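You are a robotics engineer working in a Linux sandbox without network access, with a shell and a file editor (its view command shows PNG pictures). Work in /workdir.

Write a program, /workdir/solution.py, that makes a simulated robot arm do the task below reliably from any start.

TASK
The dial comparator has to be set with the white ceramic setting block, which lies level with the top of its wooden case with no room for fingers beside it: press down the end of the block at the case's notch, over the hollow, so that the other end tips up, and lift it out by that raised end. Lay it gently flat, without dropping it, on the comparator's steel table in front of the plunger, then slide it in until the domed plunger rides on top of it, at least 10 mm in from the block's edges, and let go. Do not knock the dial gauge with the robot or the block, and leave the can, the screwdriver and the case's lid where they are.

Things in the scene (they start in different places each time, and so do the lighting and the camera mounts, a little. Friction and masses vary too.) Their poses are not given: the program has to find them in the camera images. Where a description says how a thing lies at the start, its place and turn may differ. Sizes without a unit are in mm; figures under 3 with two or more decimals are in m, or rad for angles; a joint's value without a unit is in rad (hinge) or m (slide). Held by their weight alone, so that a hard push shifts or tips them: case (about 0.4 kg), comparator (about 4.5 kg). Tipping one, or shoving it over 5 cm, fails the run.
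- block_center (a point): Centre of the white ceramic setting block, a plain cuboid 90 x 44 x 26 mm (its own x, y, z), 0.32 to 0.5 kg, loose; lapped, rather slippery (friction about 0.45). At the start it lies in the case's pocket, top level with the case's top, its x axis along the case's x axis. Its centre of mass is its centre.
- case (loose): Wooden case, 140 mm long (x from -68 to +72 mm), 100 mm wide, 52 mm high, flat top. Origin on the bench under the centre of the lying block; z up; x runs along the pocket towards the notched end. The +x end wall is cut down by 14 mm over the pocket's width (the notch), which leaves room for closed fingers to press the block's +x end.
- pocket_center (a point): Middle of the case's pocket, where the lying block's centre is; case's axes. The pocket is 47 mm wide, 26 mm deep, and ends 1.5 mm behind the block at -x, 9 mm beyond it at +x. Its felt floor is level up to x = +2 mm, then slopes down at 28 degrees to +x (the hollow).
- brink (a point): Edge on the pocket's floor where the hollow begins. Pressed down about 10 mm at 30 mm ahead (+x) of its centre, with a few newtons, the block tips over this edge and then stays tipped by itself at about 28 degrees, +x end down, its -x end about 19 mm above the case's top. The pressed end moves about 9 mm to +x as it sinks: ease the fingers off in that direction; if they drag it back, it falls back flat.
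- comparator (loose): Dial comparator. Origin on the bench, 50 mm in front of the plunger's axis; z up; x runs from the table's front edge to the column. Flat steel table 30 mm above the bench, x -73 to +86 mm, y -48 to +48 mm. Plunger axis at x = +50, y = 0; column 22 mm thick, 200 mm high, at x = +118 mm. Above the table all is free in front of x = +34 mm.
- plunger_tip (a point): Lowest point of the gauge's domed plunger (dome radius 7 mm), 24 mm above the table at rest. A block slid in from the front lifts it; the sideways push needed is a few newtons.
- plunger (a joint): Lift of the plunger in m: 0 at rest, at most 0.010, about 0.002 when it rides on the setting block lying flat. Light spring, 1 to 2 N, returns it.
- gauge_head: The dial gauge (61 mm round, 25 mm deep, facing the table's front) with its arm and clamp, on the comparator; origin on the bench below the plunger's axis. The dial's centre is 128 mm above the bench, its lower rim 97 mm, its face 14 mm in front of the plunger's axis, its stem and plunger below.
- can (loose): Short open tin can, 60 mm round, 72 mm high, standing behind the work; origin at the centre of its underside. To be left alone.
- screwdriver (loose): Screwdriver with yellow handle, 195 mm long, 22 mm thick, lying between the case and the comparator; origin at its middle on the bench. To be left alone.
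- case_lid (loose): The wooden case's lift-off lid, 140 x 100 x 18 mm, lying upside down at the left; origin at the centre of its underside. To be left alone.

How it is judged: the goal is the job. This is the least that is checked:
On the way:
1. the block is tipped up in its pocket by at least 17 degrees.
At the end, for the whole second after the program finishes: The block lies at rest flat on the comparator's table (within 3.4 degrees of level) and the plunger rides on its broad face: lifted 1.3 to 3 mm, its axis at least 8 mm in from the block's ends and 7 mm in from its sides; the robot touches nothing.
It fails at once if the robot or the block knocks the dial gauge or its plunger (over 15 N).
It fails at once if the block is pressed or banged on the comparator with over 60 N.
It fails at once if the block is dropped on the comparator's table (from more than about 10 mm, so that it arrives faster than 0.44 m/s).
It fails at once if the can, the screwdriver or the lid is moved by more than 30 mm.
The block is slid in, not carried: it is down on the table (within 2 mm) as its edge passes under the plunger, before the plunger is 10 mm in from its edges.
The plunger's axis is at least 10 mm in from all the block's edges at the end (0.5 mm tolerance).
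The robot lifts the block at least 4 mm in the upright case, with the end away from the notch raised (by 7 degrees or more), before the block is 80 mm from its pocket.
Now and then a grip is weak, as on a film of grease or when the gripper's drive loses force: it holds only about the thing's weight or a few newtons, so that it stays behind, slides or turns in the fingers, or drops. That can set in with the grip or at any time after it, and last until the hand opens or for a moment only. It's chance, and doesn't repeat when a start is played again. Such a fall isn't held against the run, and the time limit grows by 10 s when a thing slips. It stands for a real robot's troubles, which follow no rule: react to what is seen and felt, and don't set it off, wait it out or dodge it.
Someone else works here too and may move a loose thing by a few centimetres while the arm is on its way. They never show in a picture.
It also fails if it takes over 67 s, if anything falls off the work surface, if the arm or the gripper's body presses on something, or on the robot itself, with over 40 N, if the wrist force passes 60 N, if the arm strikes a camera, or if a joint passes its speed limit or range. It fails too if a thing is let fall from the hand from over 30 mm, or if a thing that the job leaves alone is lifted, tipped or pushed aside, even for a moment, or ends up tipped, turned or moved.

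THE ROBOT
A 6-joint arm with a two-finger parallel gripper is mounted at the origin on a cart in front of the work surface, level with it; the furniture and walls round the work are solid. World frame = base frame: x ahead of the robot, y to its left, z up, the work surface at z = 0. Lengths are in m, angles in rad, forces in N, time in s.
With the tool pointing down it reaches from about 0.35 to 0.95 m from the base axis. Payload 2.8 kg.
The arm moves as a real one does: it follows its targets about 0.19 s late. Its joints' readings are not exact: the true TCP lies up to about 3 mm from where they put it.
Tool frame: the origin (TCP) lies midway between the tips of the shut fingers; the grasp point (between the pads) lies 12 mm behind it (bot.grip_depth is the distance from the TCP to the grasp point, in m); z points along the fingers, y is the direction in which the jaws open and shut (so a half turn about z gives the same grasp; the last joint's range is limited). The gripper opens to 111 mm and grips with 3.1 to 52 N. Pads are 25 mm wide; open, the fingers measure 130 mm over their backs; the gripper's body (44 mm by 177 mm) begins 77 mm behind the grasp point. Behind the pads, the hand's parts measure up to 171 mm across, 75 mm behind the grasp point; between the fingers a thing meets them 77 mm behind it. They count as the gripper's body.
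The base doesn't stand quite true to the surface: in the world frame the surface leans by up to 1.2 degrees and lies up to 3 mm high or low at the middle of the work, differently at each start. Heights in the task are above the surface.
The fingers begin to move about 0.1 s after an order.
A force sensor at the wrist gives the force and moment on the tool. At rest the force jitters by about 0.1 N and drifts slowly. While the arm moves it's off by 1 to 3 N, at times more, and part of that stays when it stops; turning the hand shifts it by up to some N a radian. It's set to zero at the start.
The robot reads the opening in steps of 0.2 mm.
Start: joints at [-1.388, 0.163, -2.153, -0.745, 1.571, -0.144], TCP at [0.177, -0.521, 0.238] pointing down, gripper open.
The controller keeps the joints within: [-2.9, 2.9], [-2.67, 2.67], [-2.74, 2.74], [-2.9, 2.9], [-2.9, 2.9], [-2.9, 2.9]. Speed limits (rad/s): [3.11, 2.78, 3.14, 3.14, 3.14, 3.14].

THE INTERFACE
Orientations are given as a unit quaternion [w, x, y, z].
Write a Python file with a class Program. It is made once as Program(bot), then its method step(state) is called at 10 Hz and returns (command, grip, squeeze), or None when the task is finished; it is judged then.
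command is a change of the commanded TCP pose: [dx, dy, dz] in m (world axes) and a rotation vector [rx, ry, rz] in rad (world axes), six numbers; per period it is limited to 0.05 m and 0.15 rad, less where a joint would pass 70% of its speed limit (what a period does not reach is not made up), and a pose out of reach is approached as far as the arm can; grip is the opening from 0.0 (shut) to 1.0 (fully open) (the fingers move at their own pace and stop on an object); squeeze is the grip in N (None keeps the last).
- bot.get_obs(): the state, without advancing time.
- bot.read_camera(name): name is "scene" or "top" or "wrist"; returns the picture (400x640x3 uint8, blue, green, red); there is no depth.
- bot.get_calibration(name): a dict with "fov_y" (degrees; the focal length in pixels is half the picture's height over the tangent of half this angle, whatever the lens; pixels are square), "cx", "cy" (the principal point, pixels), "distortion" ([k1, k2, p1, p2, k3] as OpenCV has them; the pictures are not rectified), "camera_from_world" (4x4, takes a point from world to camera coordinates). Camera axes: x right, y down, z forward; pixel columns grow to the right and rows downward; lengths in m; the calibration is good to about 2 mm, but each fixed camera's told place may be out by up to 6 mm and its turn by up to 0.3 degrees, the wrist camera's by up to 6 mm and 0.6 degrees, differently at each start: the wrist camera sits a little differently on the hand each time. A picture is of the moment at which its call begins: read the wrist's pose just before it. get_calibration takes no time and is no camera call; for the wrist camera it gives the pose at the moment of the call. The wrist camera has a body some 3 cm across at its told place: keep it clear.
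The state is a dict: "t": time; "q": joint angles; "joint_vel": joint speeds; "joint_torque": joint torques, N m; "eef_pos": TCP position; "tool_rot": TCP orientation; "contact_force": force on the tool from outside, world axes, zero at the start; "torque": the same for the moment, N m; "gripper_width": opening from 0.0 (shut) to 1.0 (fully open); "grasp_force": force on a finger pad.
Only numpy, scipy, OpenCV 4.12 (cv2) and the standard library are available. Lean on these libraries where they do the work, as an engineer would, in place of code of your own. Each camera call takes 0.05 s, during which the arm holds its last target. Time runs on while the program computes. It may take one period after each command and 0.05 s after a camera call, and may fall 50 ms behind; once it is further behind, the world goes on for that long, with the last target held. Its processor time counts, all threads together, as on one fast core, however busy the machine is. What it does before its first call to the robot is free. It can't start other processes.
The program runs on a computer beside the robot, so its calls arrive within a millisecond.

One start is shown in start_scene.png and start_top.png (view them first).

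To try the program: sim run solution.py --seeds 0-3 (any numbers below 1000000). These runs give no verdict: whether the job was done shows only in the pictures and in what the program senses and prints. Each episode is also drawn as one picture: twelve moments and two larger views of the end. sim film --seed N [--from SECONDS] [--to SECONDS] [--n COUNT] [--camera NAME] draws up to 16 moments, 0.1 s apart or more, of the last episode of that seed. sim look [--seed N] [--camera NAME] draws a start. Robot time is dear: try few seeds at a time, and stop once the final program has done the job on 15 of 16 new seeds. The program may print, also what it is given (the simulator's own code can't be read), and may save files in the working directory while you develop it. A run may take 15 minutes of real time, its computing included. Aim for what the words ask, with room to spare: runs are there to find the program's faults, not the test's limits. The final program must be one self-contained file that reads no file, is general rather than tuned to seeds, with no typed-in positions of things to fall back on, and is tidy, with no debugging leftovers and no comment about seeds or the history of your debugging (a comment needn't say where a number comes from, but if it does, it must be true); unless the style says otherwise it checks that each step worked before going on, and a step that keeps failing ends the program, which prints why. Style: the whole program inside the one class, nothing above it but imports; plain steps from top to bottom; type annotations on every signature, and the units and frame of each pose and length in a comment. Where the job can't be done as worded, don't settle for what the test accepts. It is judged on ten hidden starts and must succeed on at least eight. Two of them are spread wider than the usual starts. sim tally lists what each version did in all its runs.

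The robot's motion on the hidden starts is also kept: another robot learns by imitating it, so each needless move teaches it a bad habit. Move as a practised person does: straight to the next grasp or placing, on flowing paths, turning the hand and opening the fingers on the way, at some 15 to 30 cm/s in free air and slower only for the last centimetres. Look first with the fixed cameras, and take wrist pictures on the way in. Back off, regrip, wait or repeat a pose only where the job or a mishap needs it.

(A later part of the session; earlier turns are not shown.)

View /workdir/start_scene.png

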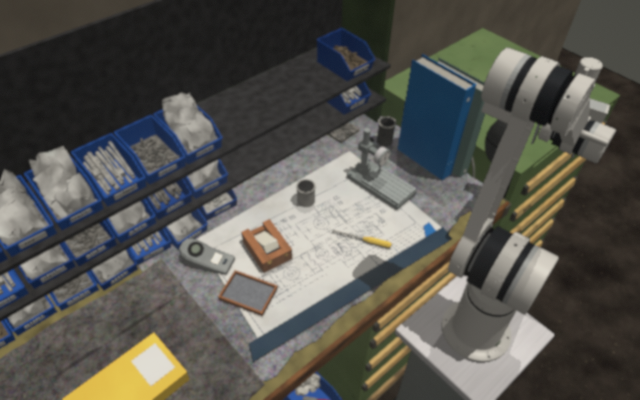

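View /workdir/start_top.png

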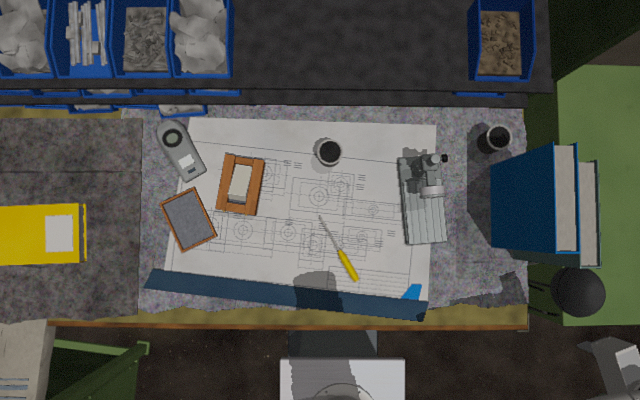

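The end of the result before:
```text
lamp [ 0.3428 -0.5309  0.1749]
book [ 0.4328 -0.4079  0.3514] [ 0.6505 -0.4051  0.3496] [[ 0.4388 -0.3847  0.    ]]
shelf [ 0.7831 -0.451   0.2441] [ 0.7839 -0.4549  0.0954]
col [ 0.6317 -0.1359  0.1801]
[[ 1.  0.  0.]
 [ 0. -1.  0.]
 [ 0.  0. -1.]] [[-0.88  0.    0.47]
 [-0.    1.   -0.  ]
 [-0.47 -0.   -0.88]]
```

```bash
cd /workdir; sim run dev/probe1.py --seeds 0-0; python3 -c "
from dev.lib import *
log,p=pickle.load(open('data/p1.pkl','rb'))
im=[x[2] for x in p]
cv2.imwrite('m.png',np.vstack([np.hstack(im[i:i+2]) for i in range(0,10,2)]))"
```

View /workdir/m.png

```text
seed 0: ran (15.0 s)
  peaks (forces smoothed over 0.04 s; joint_speed as a share of its limit): {'wrist_N': 0.86, 'joint_speed': 0.32}
seed 0 drawn, picture: /workdir/pics/film_2_0.png
1 run
```

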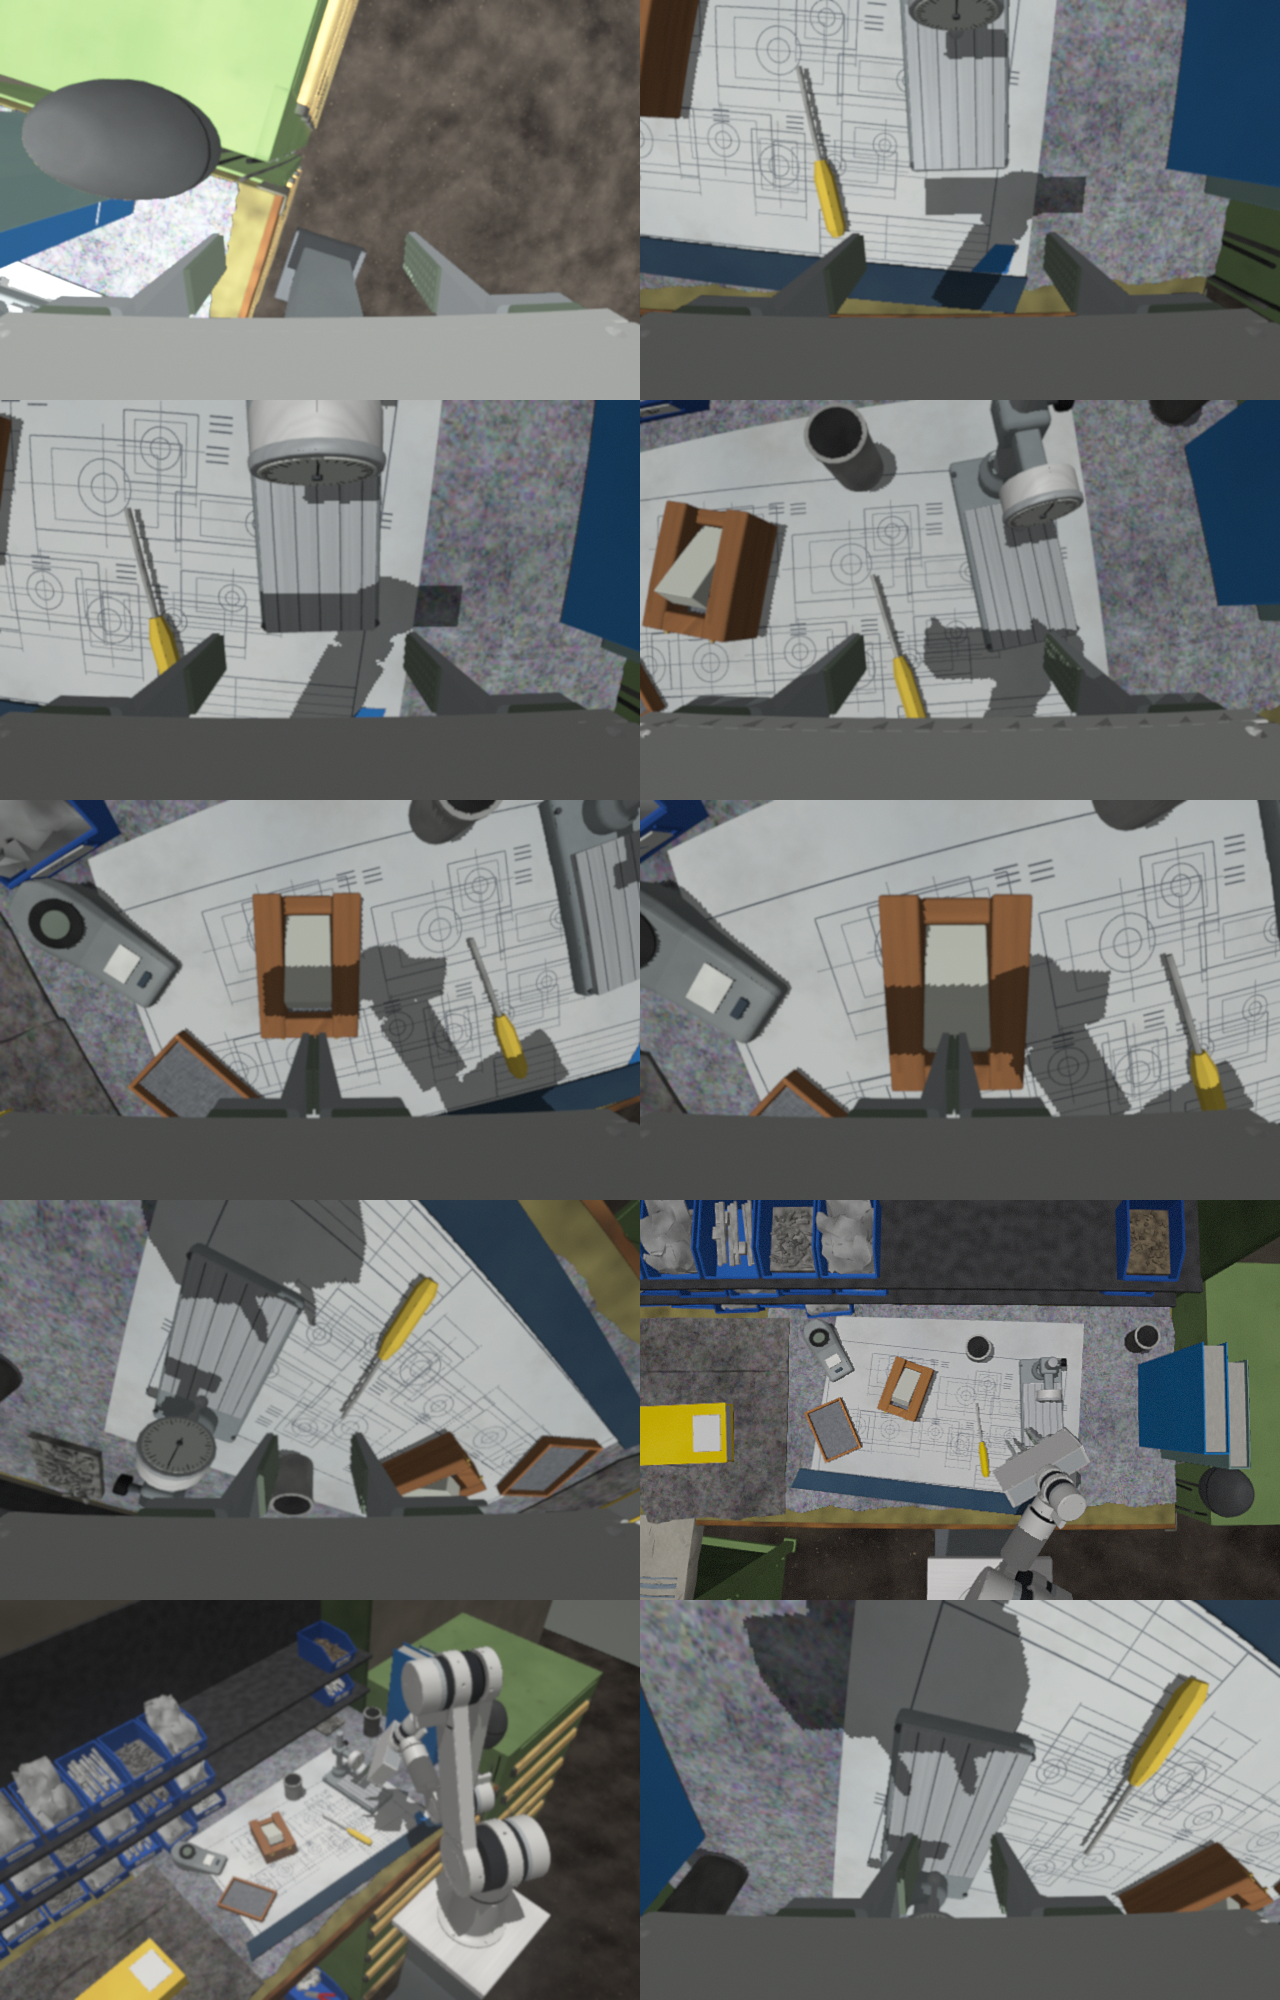

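```bash
cd /workdir; python3 -c "
from dev.lib import *
log,p=pickle.load(open('data/p1.pkl','rb'))
d=pickle.load(open('data/start0.pkl','rb'))
z=lambda im,x,y,w:cv2.resize(im[y:y+w,x:x+w],(640,640),interpolation=cv2.INTER_CUBIC)
s=cv2.imread('start_scene.png')
g=lambda a:(255*(a/255.)**.7).astype('uint8')
cv2.imwrite('m.png',g(np.vstack([np.hstack([z(p[3][2],0,80,180),z(p[4][2],220,80,180)]),np.hstack([z(d['scene'][1],235,200,80),z(s,225,205,80)])])))"
```

View /workdir/m.png

View /workdir/pics/film_2_0.png

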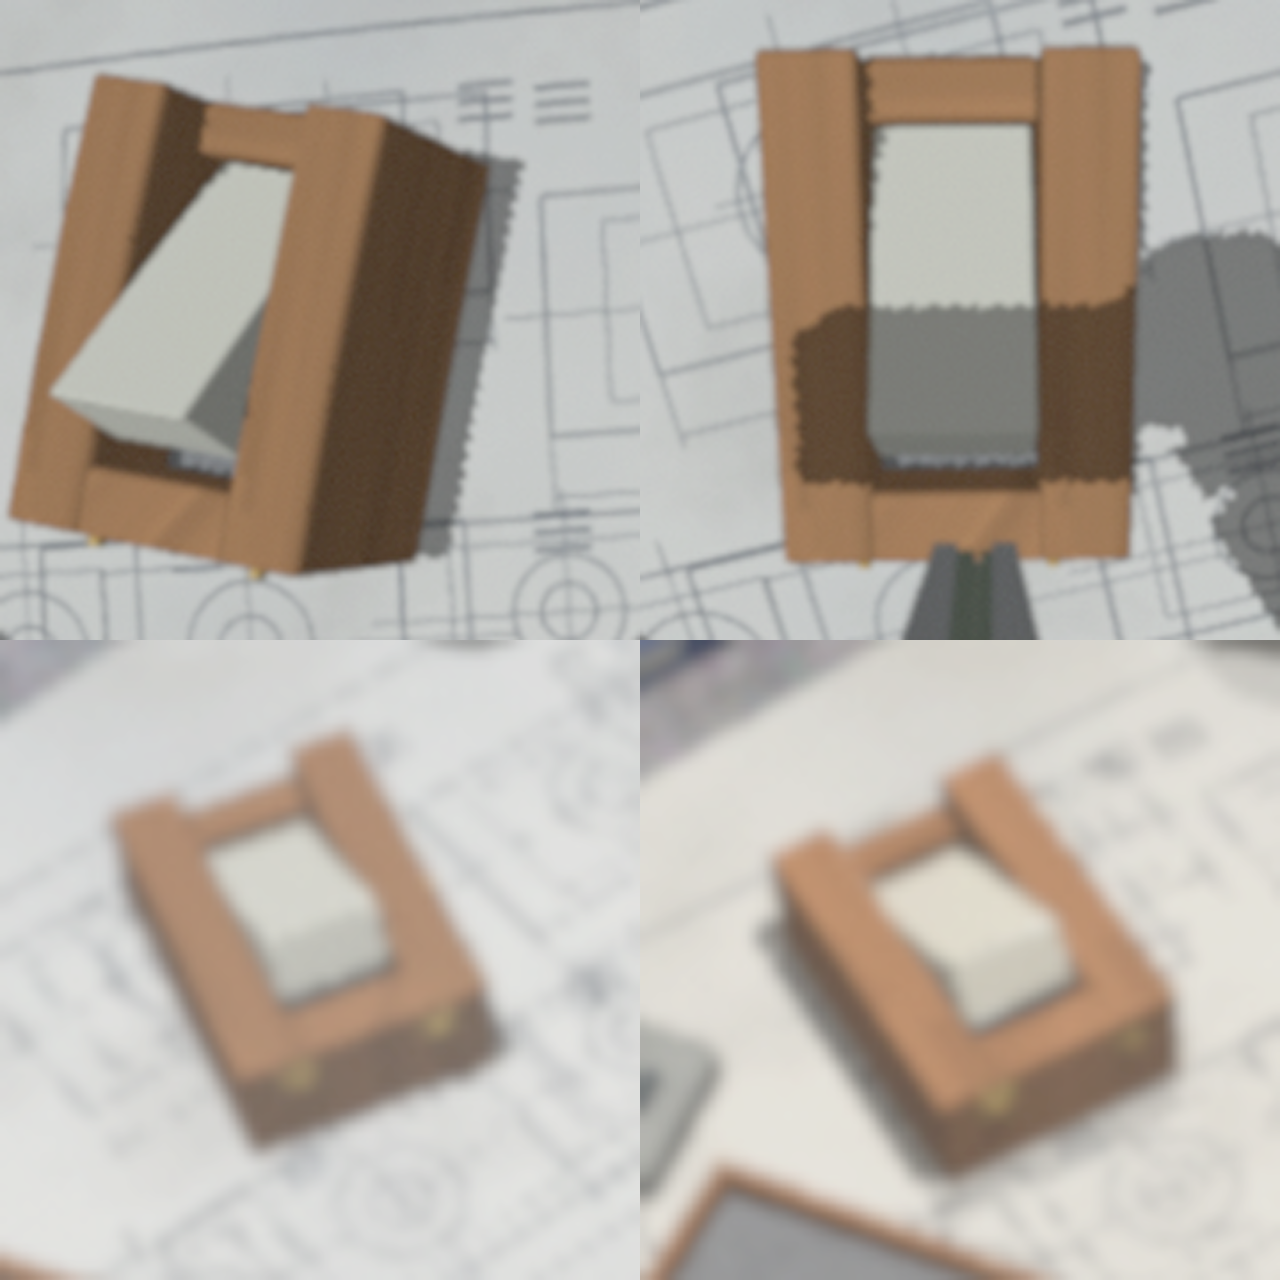

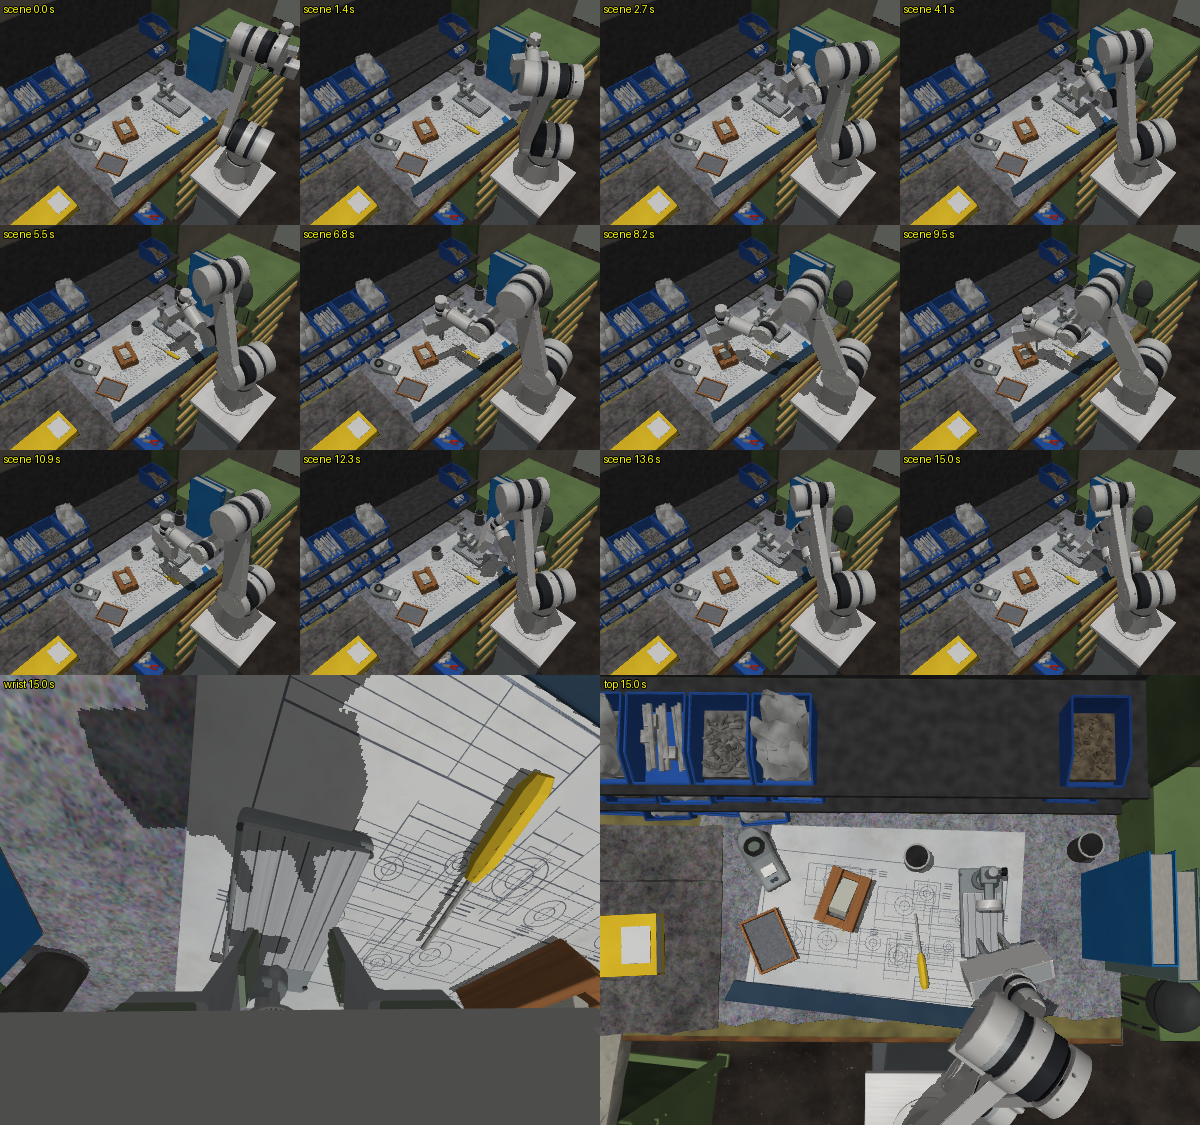

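```bash
cd /workdir; mkdir -p looks; for s in $(seq 0 47); do f=$(sim look --seed $s --camera top | cut -d' ' -f2); mv $f looks/top$s.png;  f=$(sim look --seed $s --camera scene | cut -d' ' -f2); mv $f looks/scene$s.png; done; python3 -c "
from dev.lib import *
T=[]
for s in range(48):
    im=cv2.imread(f'looks/scene{s}.png'); h=cv2.cvtColor(im,cv2.COLOR_BGR2HSV)
    m=((h[...,0]>5)&(h[...,0]<17)&(h[...,1]>110)&(h[...,2]>70)).astype('float32')
    m[:,480:]=0;m[310:]=0
    b=cv2.GaussianBlur(m,(0,0),12); y,x=np.unravel_index(b.argmax(),b.shape)
    T.append(cv2.resize(im[y-40:y+40,x-40:x+40],(200,200),interpolation=cv2.INTER_CUBIC))
cv2.imwrite('m.png',np.vstack([np.hstack(T[i:i+8]) for i in range(0,48,8)]))
T=[cv2.imread(f'looks/top{s}.png')[90:320,150:530] for s in range(8,48)]
cv2.imwrite('m2.png',np.vstack([np.hstack(T[i:i+5]) for i in range(0,40,5)]))
"
```

View /workdir/m.png

View /workdir/m2.png

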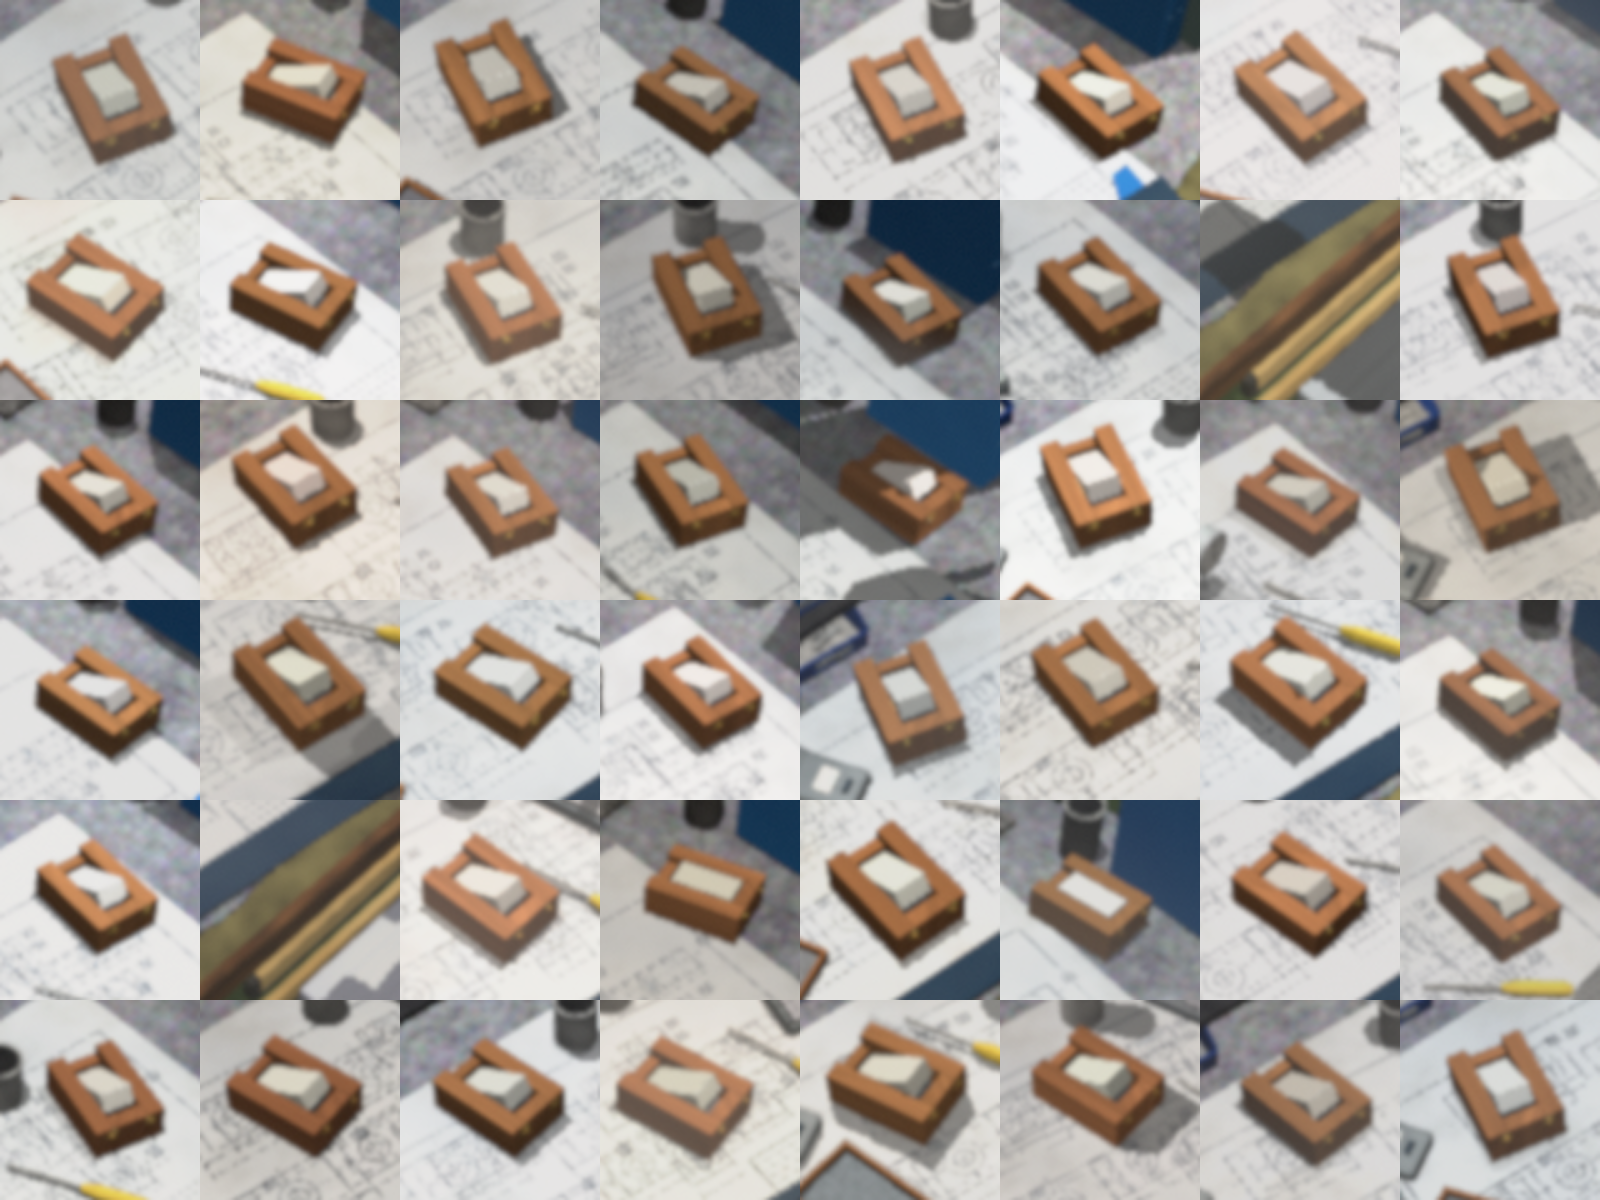

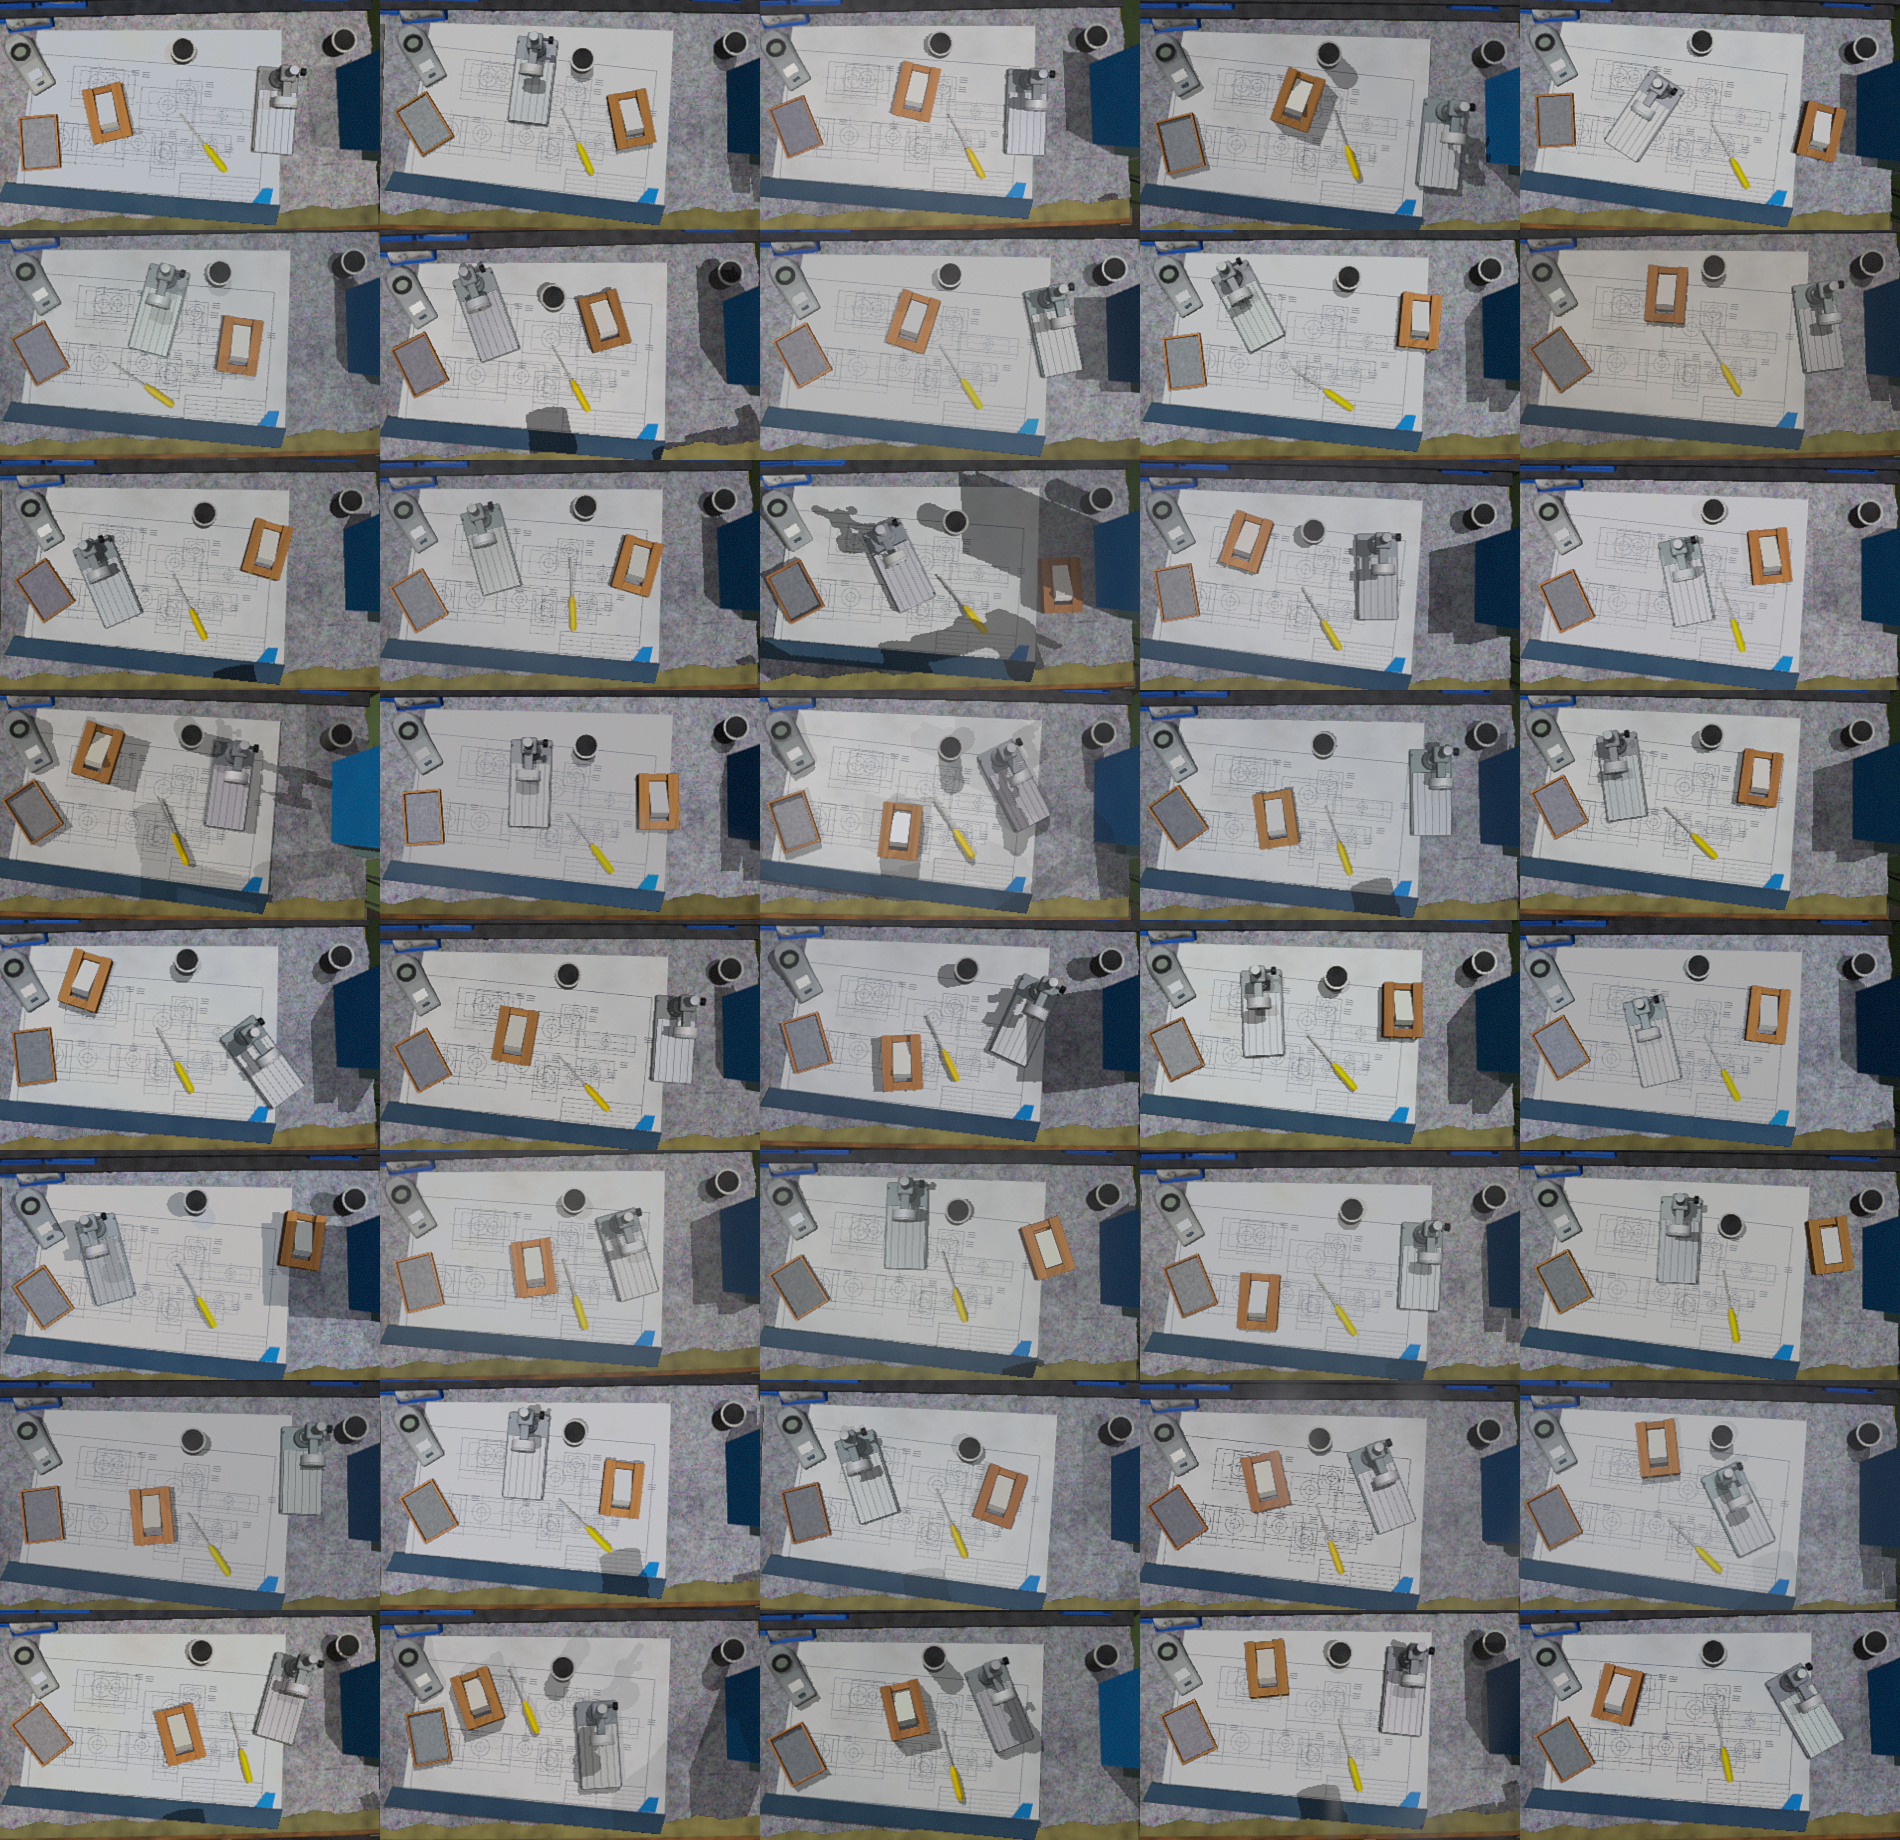

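```bash
cd /workdir; cat >> dev/lib.py <<'E'
def rect(c,im,cx,cy,z,w,h,res,yaw=0):
    X,Y=np.meshgrid(np.arange(h/2,-h/2,-res),np.arange(w/2,-w/2,-res),indexing='ij')
    P=np.stack([cx+X*np.cos(yaw)-Y*np.sin(yaw),cy+X*np.sin(yaw)+Y*np.cos(yaw),0*X+z],-1)
    uv=proj(c,P).reshape(X.shape+(2,)).astype('float32')
    return cv2.remap(im,uv[...,0],uv[...,1],cv2.INTER_CUBIC)
E
python3 -c "
from dev.lib import *
log,p=pickle.load(open('data/p1.pkl','rb'))
d=pickle.load(open('data/start0.pkl','rb'))
V=[d['top'],p[1][1:],p[2][1:],p[3][1:],p[6][1:]]
g=lambda a:(255*(a/255.)**.8).astype('uint8')
cv2.imwrite('m.png',g(np.hstack([rect(c,im,.55,-.128,.03,.16,.3,.0004) for c,im in V])))
z=lambda im,x,y,w:cv2.resize(im[y:y+w,x:x+w],(800,800),interpolation=cv2.INTER_CUBIC)
cv2.imwrite('m2.png',g(np.hstack([z(p[6][2],80,130,200),z(p[3][2],280,0,200)])))
"
python3 -c "
from dev.lib import *
from scipy.spatial.transform import Rotation as R
log,p=pickle.load(open('data/p1.pkl','rb'))
for st,pp,r in log[::4]: print(round(st['t'],2),st['q'].round(2),((st['eef_pos']-pp)*1e3).round(1),st['contact_force'].round(2),st['torque'].round(3),round(st['gripper_width'],2))
for st,c,im in p[:7]:
    T=np.eye(4);T[:3,:3]=R.from_quat(st['tool_rot'],scalar_first=True).as_matrix();T[:3,3]=st['eef_pos']
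    print(np.linalg.inv(c['camera_from_world']@T)[:3].ravel())
"
```

View /workdir/m.png

View /workdir/m2.png

```text
0.0 [-1.39  0.16 -2.15 -0.74  1.57 -0.14] [0. 0. 0.] [0. 0. 0.] [-0.    -0.001  0.001] 1.0
0.45 [-1.37  0.14 -2.19 -0.75  1.57 -0.16] [-16.  -28.9  -2.2] [ 0.16 -0.29  1.  ] [-0.042  0.036 -0.014] 1.0
0.85 [-1.24 -0.   -2.34 -0.76  1.57 -0.24] [-24.4 -49.    0.5] [ 0.   -2.15  0.21] [-0.016  0.011 -0.009] 1.0
1.25 [-1.02 -0.16 -2.47 -0.75  1.57 -0.28] [-20.3 -46.3   3.6] [-0.9   0.35  0.03] [ 0.014 -0.002 -0.006] 1.0
1.65 [-0.82 -0.23 -2.51 -0.73  1.57 -0.27] [ -4.9 -15.2   3.7] [0.29 1.38 1.16] [ 0.045 -0.016  0.004] 1.0
2.05 [-0.75 -0.2  -2.54 -0.77  1.57 -0.3 ] [-14.6 -19.9  19.8] [ 1.09 -0.05  0.51] [-0.038  0.026  0.005] 1.0
2.45 [-0.6  -0.02 -2.59 -1.    1.57 -0.42] [-15.7 -21.1  19.4] [-0.77  1.25 -0.67] [0.005 0.011 0.002] 1.0
2.85 [-0.51  0.11 -2.6  -1.13  1.57 -0.5 ] [-1.6 -1.3  1.1] [-0.53 -0.69  0.06] [-0.023  0.035 -0.002] 1.0
3.3 [-0.5   0.12 -2.6  -1.15  1.57 -0.5 ] [-6.7 -0.6  9.4] [-0.61 -0.49  0.07] [-0.007  0.03   0.013] 1.0
3.7 [-0.48  0.29 -2.57 -1.28  1.57 -0.48] [-18.9   1.3  16.4] [-0.72 -0.82  0.44] [-0.012  0.011  0.015] 1.0
4.1 [-0.45  0.43 -2.52 -1.37  1.57 -0.45] [-4.   1.  -1.1] [-0.39 -0.49 -0.3 ] [-0.008  0.006  0.009] 1.0
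4.55 [-0.45  0.43 -2.51 -1.38  1.57 -0.44] [  1.  -12.1  -6. ] [-0.08  0.59 -1.22] [-0.028  0.048  0.013] 1.0
4.95 [-0.38  0.41 -2.61 -1.59  1.6  -0.28] [ -0.2 -25.9 -18.8] [ 0.12 -0.02 -0.03] [-0.006  0.123 -0.008] 1.0
5.35 [-0.3   0.41 -2.68 -1.78  1.61 -0.13] [ 2.8 -1.9  1.5] [-0.43  0.36  0.45] [0.036 0.193 0.009] 1.0
5.8 [-0.29  0.42 -2.68 -1.79  1.6  -0.11] [ -2.7 -10.6   0.8] [-0.22 -0.62 -0.16] [-0.003  0.2   -0.012] 0.93
6.2 [-0.17  0.37 -2.62 -1.63  1.57  0.04] [-13.6 -37.7  -3.3] [-1.09 -0.74  0.61] [0.018 0.157 0.016] 0.49
6.6 [ 0.03  0.34 -2.45 -1.34  1.54  0.3 ] [-14.9 -44.9  -3. ] [-1.46 -1.23 -0.88] [ 0.     0.1   -0.015] 0.05
7.0 [ 0.19  0.36 -2.25 -1.08  1.55  0.51] [ -9.2 -29.7   1.7] [-0.42  0.27  0.49] [0.023 0.034 0.001] 0.0
7.4 [ 0.25  0.39 -2.15 -0.98  1.57  0.6 ] [-1.1 -2.3  0.6] [-0.54  0.12  0.47] [ 0.008  0.024 -0.012] 0.0
7.85 [ 0.25  0.4  -2.15 -0.97  1.57  0.6 ] [-2.8 -1.1 10.9] [0.08 0.11 0.82] [ 0.016 -0.007  0.004] 0.0
8.25 [ 0.25  0.52 -2.15 -1.09  1.57  0.6 ] [-5.1 -0.4 23.3] [-0.06 -0.99  0.03] [-0.015 -0.009 -0.011] 0.0
8.65 [ 0.25  0.62 -2.14 -1.18  1.57  0.6 ] [-2.1  0.7 -0.1] [-0.61 -1.09 -0.84] [0.009 0.01  0.001] 0.0
9.1 [ 0.25  0.62 -2.14 -1.19  1.57  0.6 ] [ 4.6  8.  -1.9] [-1.27  0.12 -0.16] [0.021 0.025 0.017] 0.07
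9.5 [ 0.2   0.56 -2.21 -1.2   1.57  0.8 ] [ 16.4  24.6 -12.8] [-1.35  0.46  0.34] [ 0.011 -0.006  0.008] 0.4
9.9 [ 0.11  0.41 -2.35 -1.2   1.57  1.18] [ 21.3  28.8 -12.4] [-1.95  1.37 -1.29] [0.013 0.007 0.023] 0.4
10.3 [-0.01  0.25 -2.46 -1.16  1.57  1.53] [16.5 18.1 -5.6] [ 0.15 -0.92  0.79] [-0.01   0.001 -0.005] 0.4
10.7 [-0.07  0.18 -2.51 -1.13  1.57  1.68] [4.2 5.6 1.4] [ 1.42 -0.36  1.33] [ 0.021 -0.003 -0.004] 0.4
11.1 [-0.17  0.19 -2.58 -1.26  1.67  1.77] [ 3.2 16.9  3.8] [ 0.35 -1.4  -0.58] [-0.037  0.052 -0.011] 0.4
11.5 [-0.35  0.3  -2.71 -1.61  1.84  1.96] [ 3.7 16.8  3.3] [-0.05 -0.71 -3.09] [-0.126  0.155  0.013] 0.4
11.9 [-0.48  0.46 -2.74 -1.87  1.96  2.13] [17.3  0.7  4.4] [ 1.02 -1.2   0.02] [-0.19   0.239 -0.006] 0.4
12.3 [-0.5   0.5  -2.74 -1.93  1.98  2.17] [20.4 -5.1  4.9] [-0.04  0.   -0.1 ] [-0.19   0.269 -0.003] 0.4
12.85 [-0.52  0.59 -2.73 -2.02  1.98  2.2 ] [12.4 20.3 25.5] [-1.03 -0.03  0.73] [-0.136  0.284  0.027] 0.4
13.25 [-0.59  0.85 -2.65 -2.23  1.95  2.31] [13.9 10.1 11.3] [ 0.45 -0.32 -0.24] [-0.148  0.296 -0.02 ] 0.4
13.65 [-0.6   0.9  -2.62 -2.27  1.94  2.33] [19.7 -4.3  4.4] [-0.   -0.52 -0.19] [-0.133  0.282 -0.018] 0.4
[ 0.0016 -0.9718 -0.2359  0.0661  1.      0.0015  0.0007  0.005  -0.0004 -0.2359  0.9718 -0.1617]
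[ 0.0017 -0.9718 -0.2358  0.0661  1.      0.0015  0.0008  0.005  -0.0004 -0.2358  0.9718 -0.1618]
[ 0.0017 -0.9718 -0.2358  0.0661  1.      0.0016  0.0008  0.005  -0.0004 -0.2358  0.9718 -0.1618]
[ 0.0017 -0.9718 -0.2358  0.0661  1.      0.0015  0.0008  0.005  -0.0004 -0.2358  0.9718 -0.1618]
[ 0.0017 -0.9718 -0.2359  0.0661  1.      0.0015  0.0008  0.005  -0.0004 -0.2359  0.9718 -0.1617]
[ 0.0016 -0.9718 -0.2359  0.0661  1.      0.0015  0.0008  0.0051 -0.0004 -0.2359  0.9718 -0.1617]
[ 0.0017 -0.9718 -0.2359  0.0661  1.      0.0015  0.0007  0.005  -0.0003 -0.2359  0.9718 -0.1618]
```

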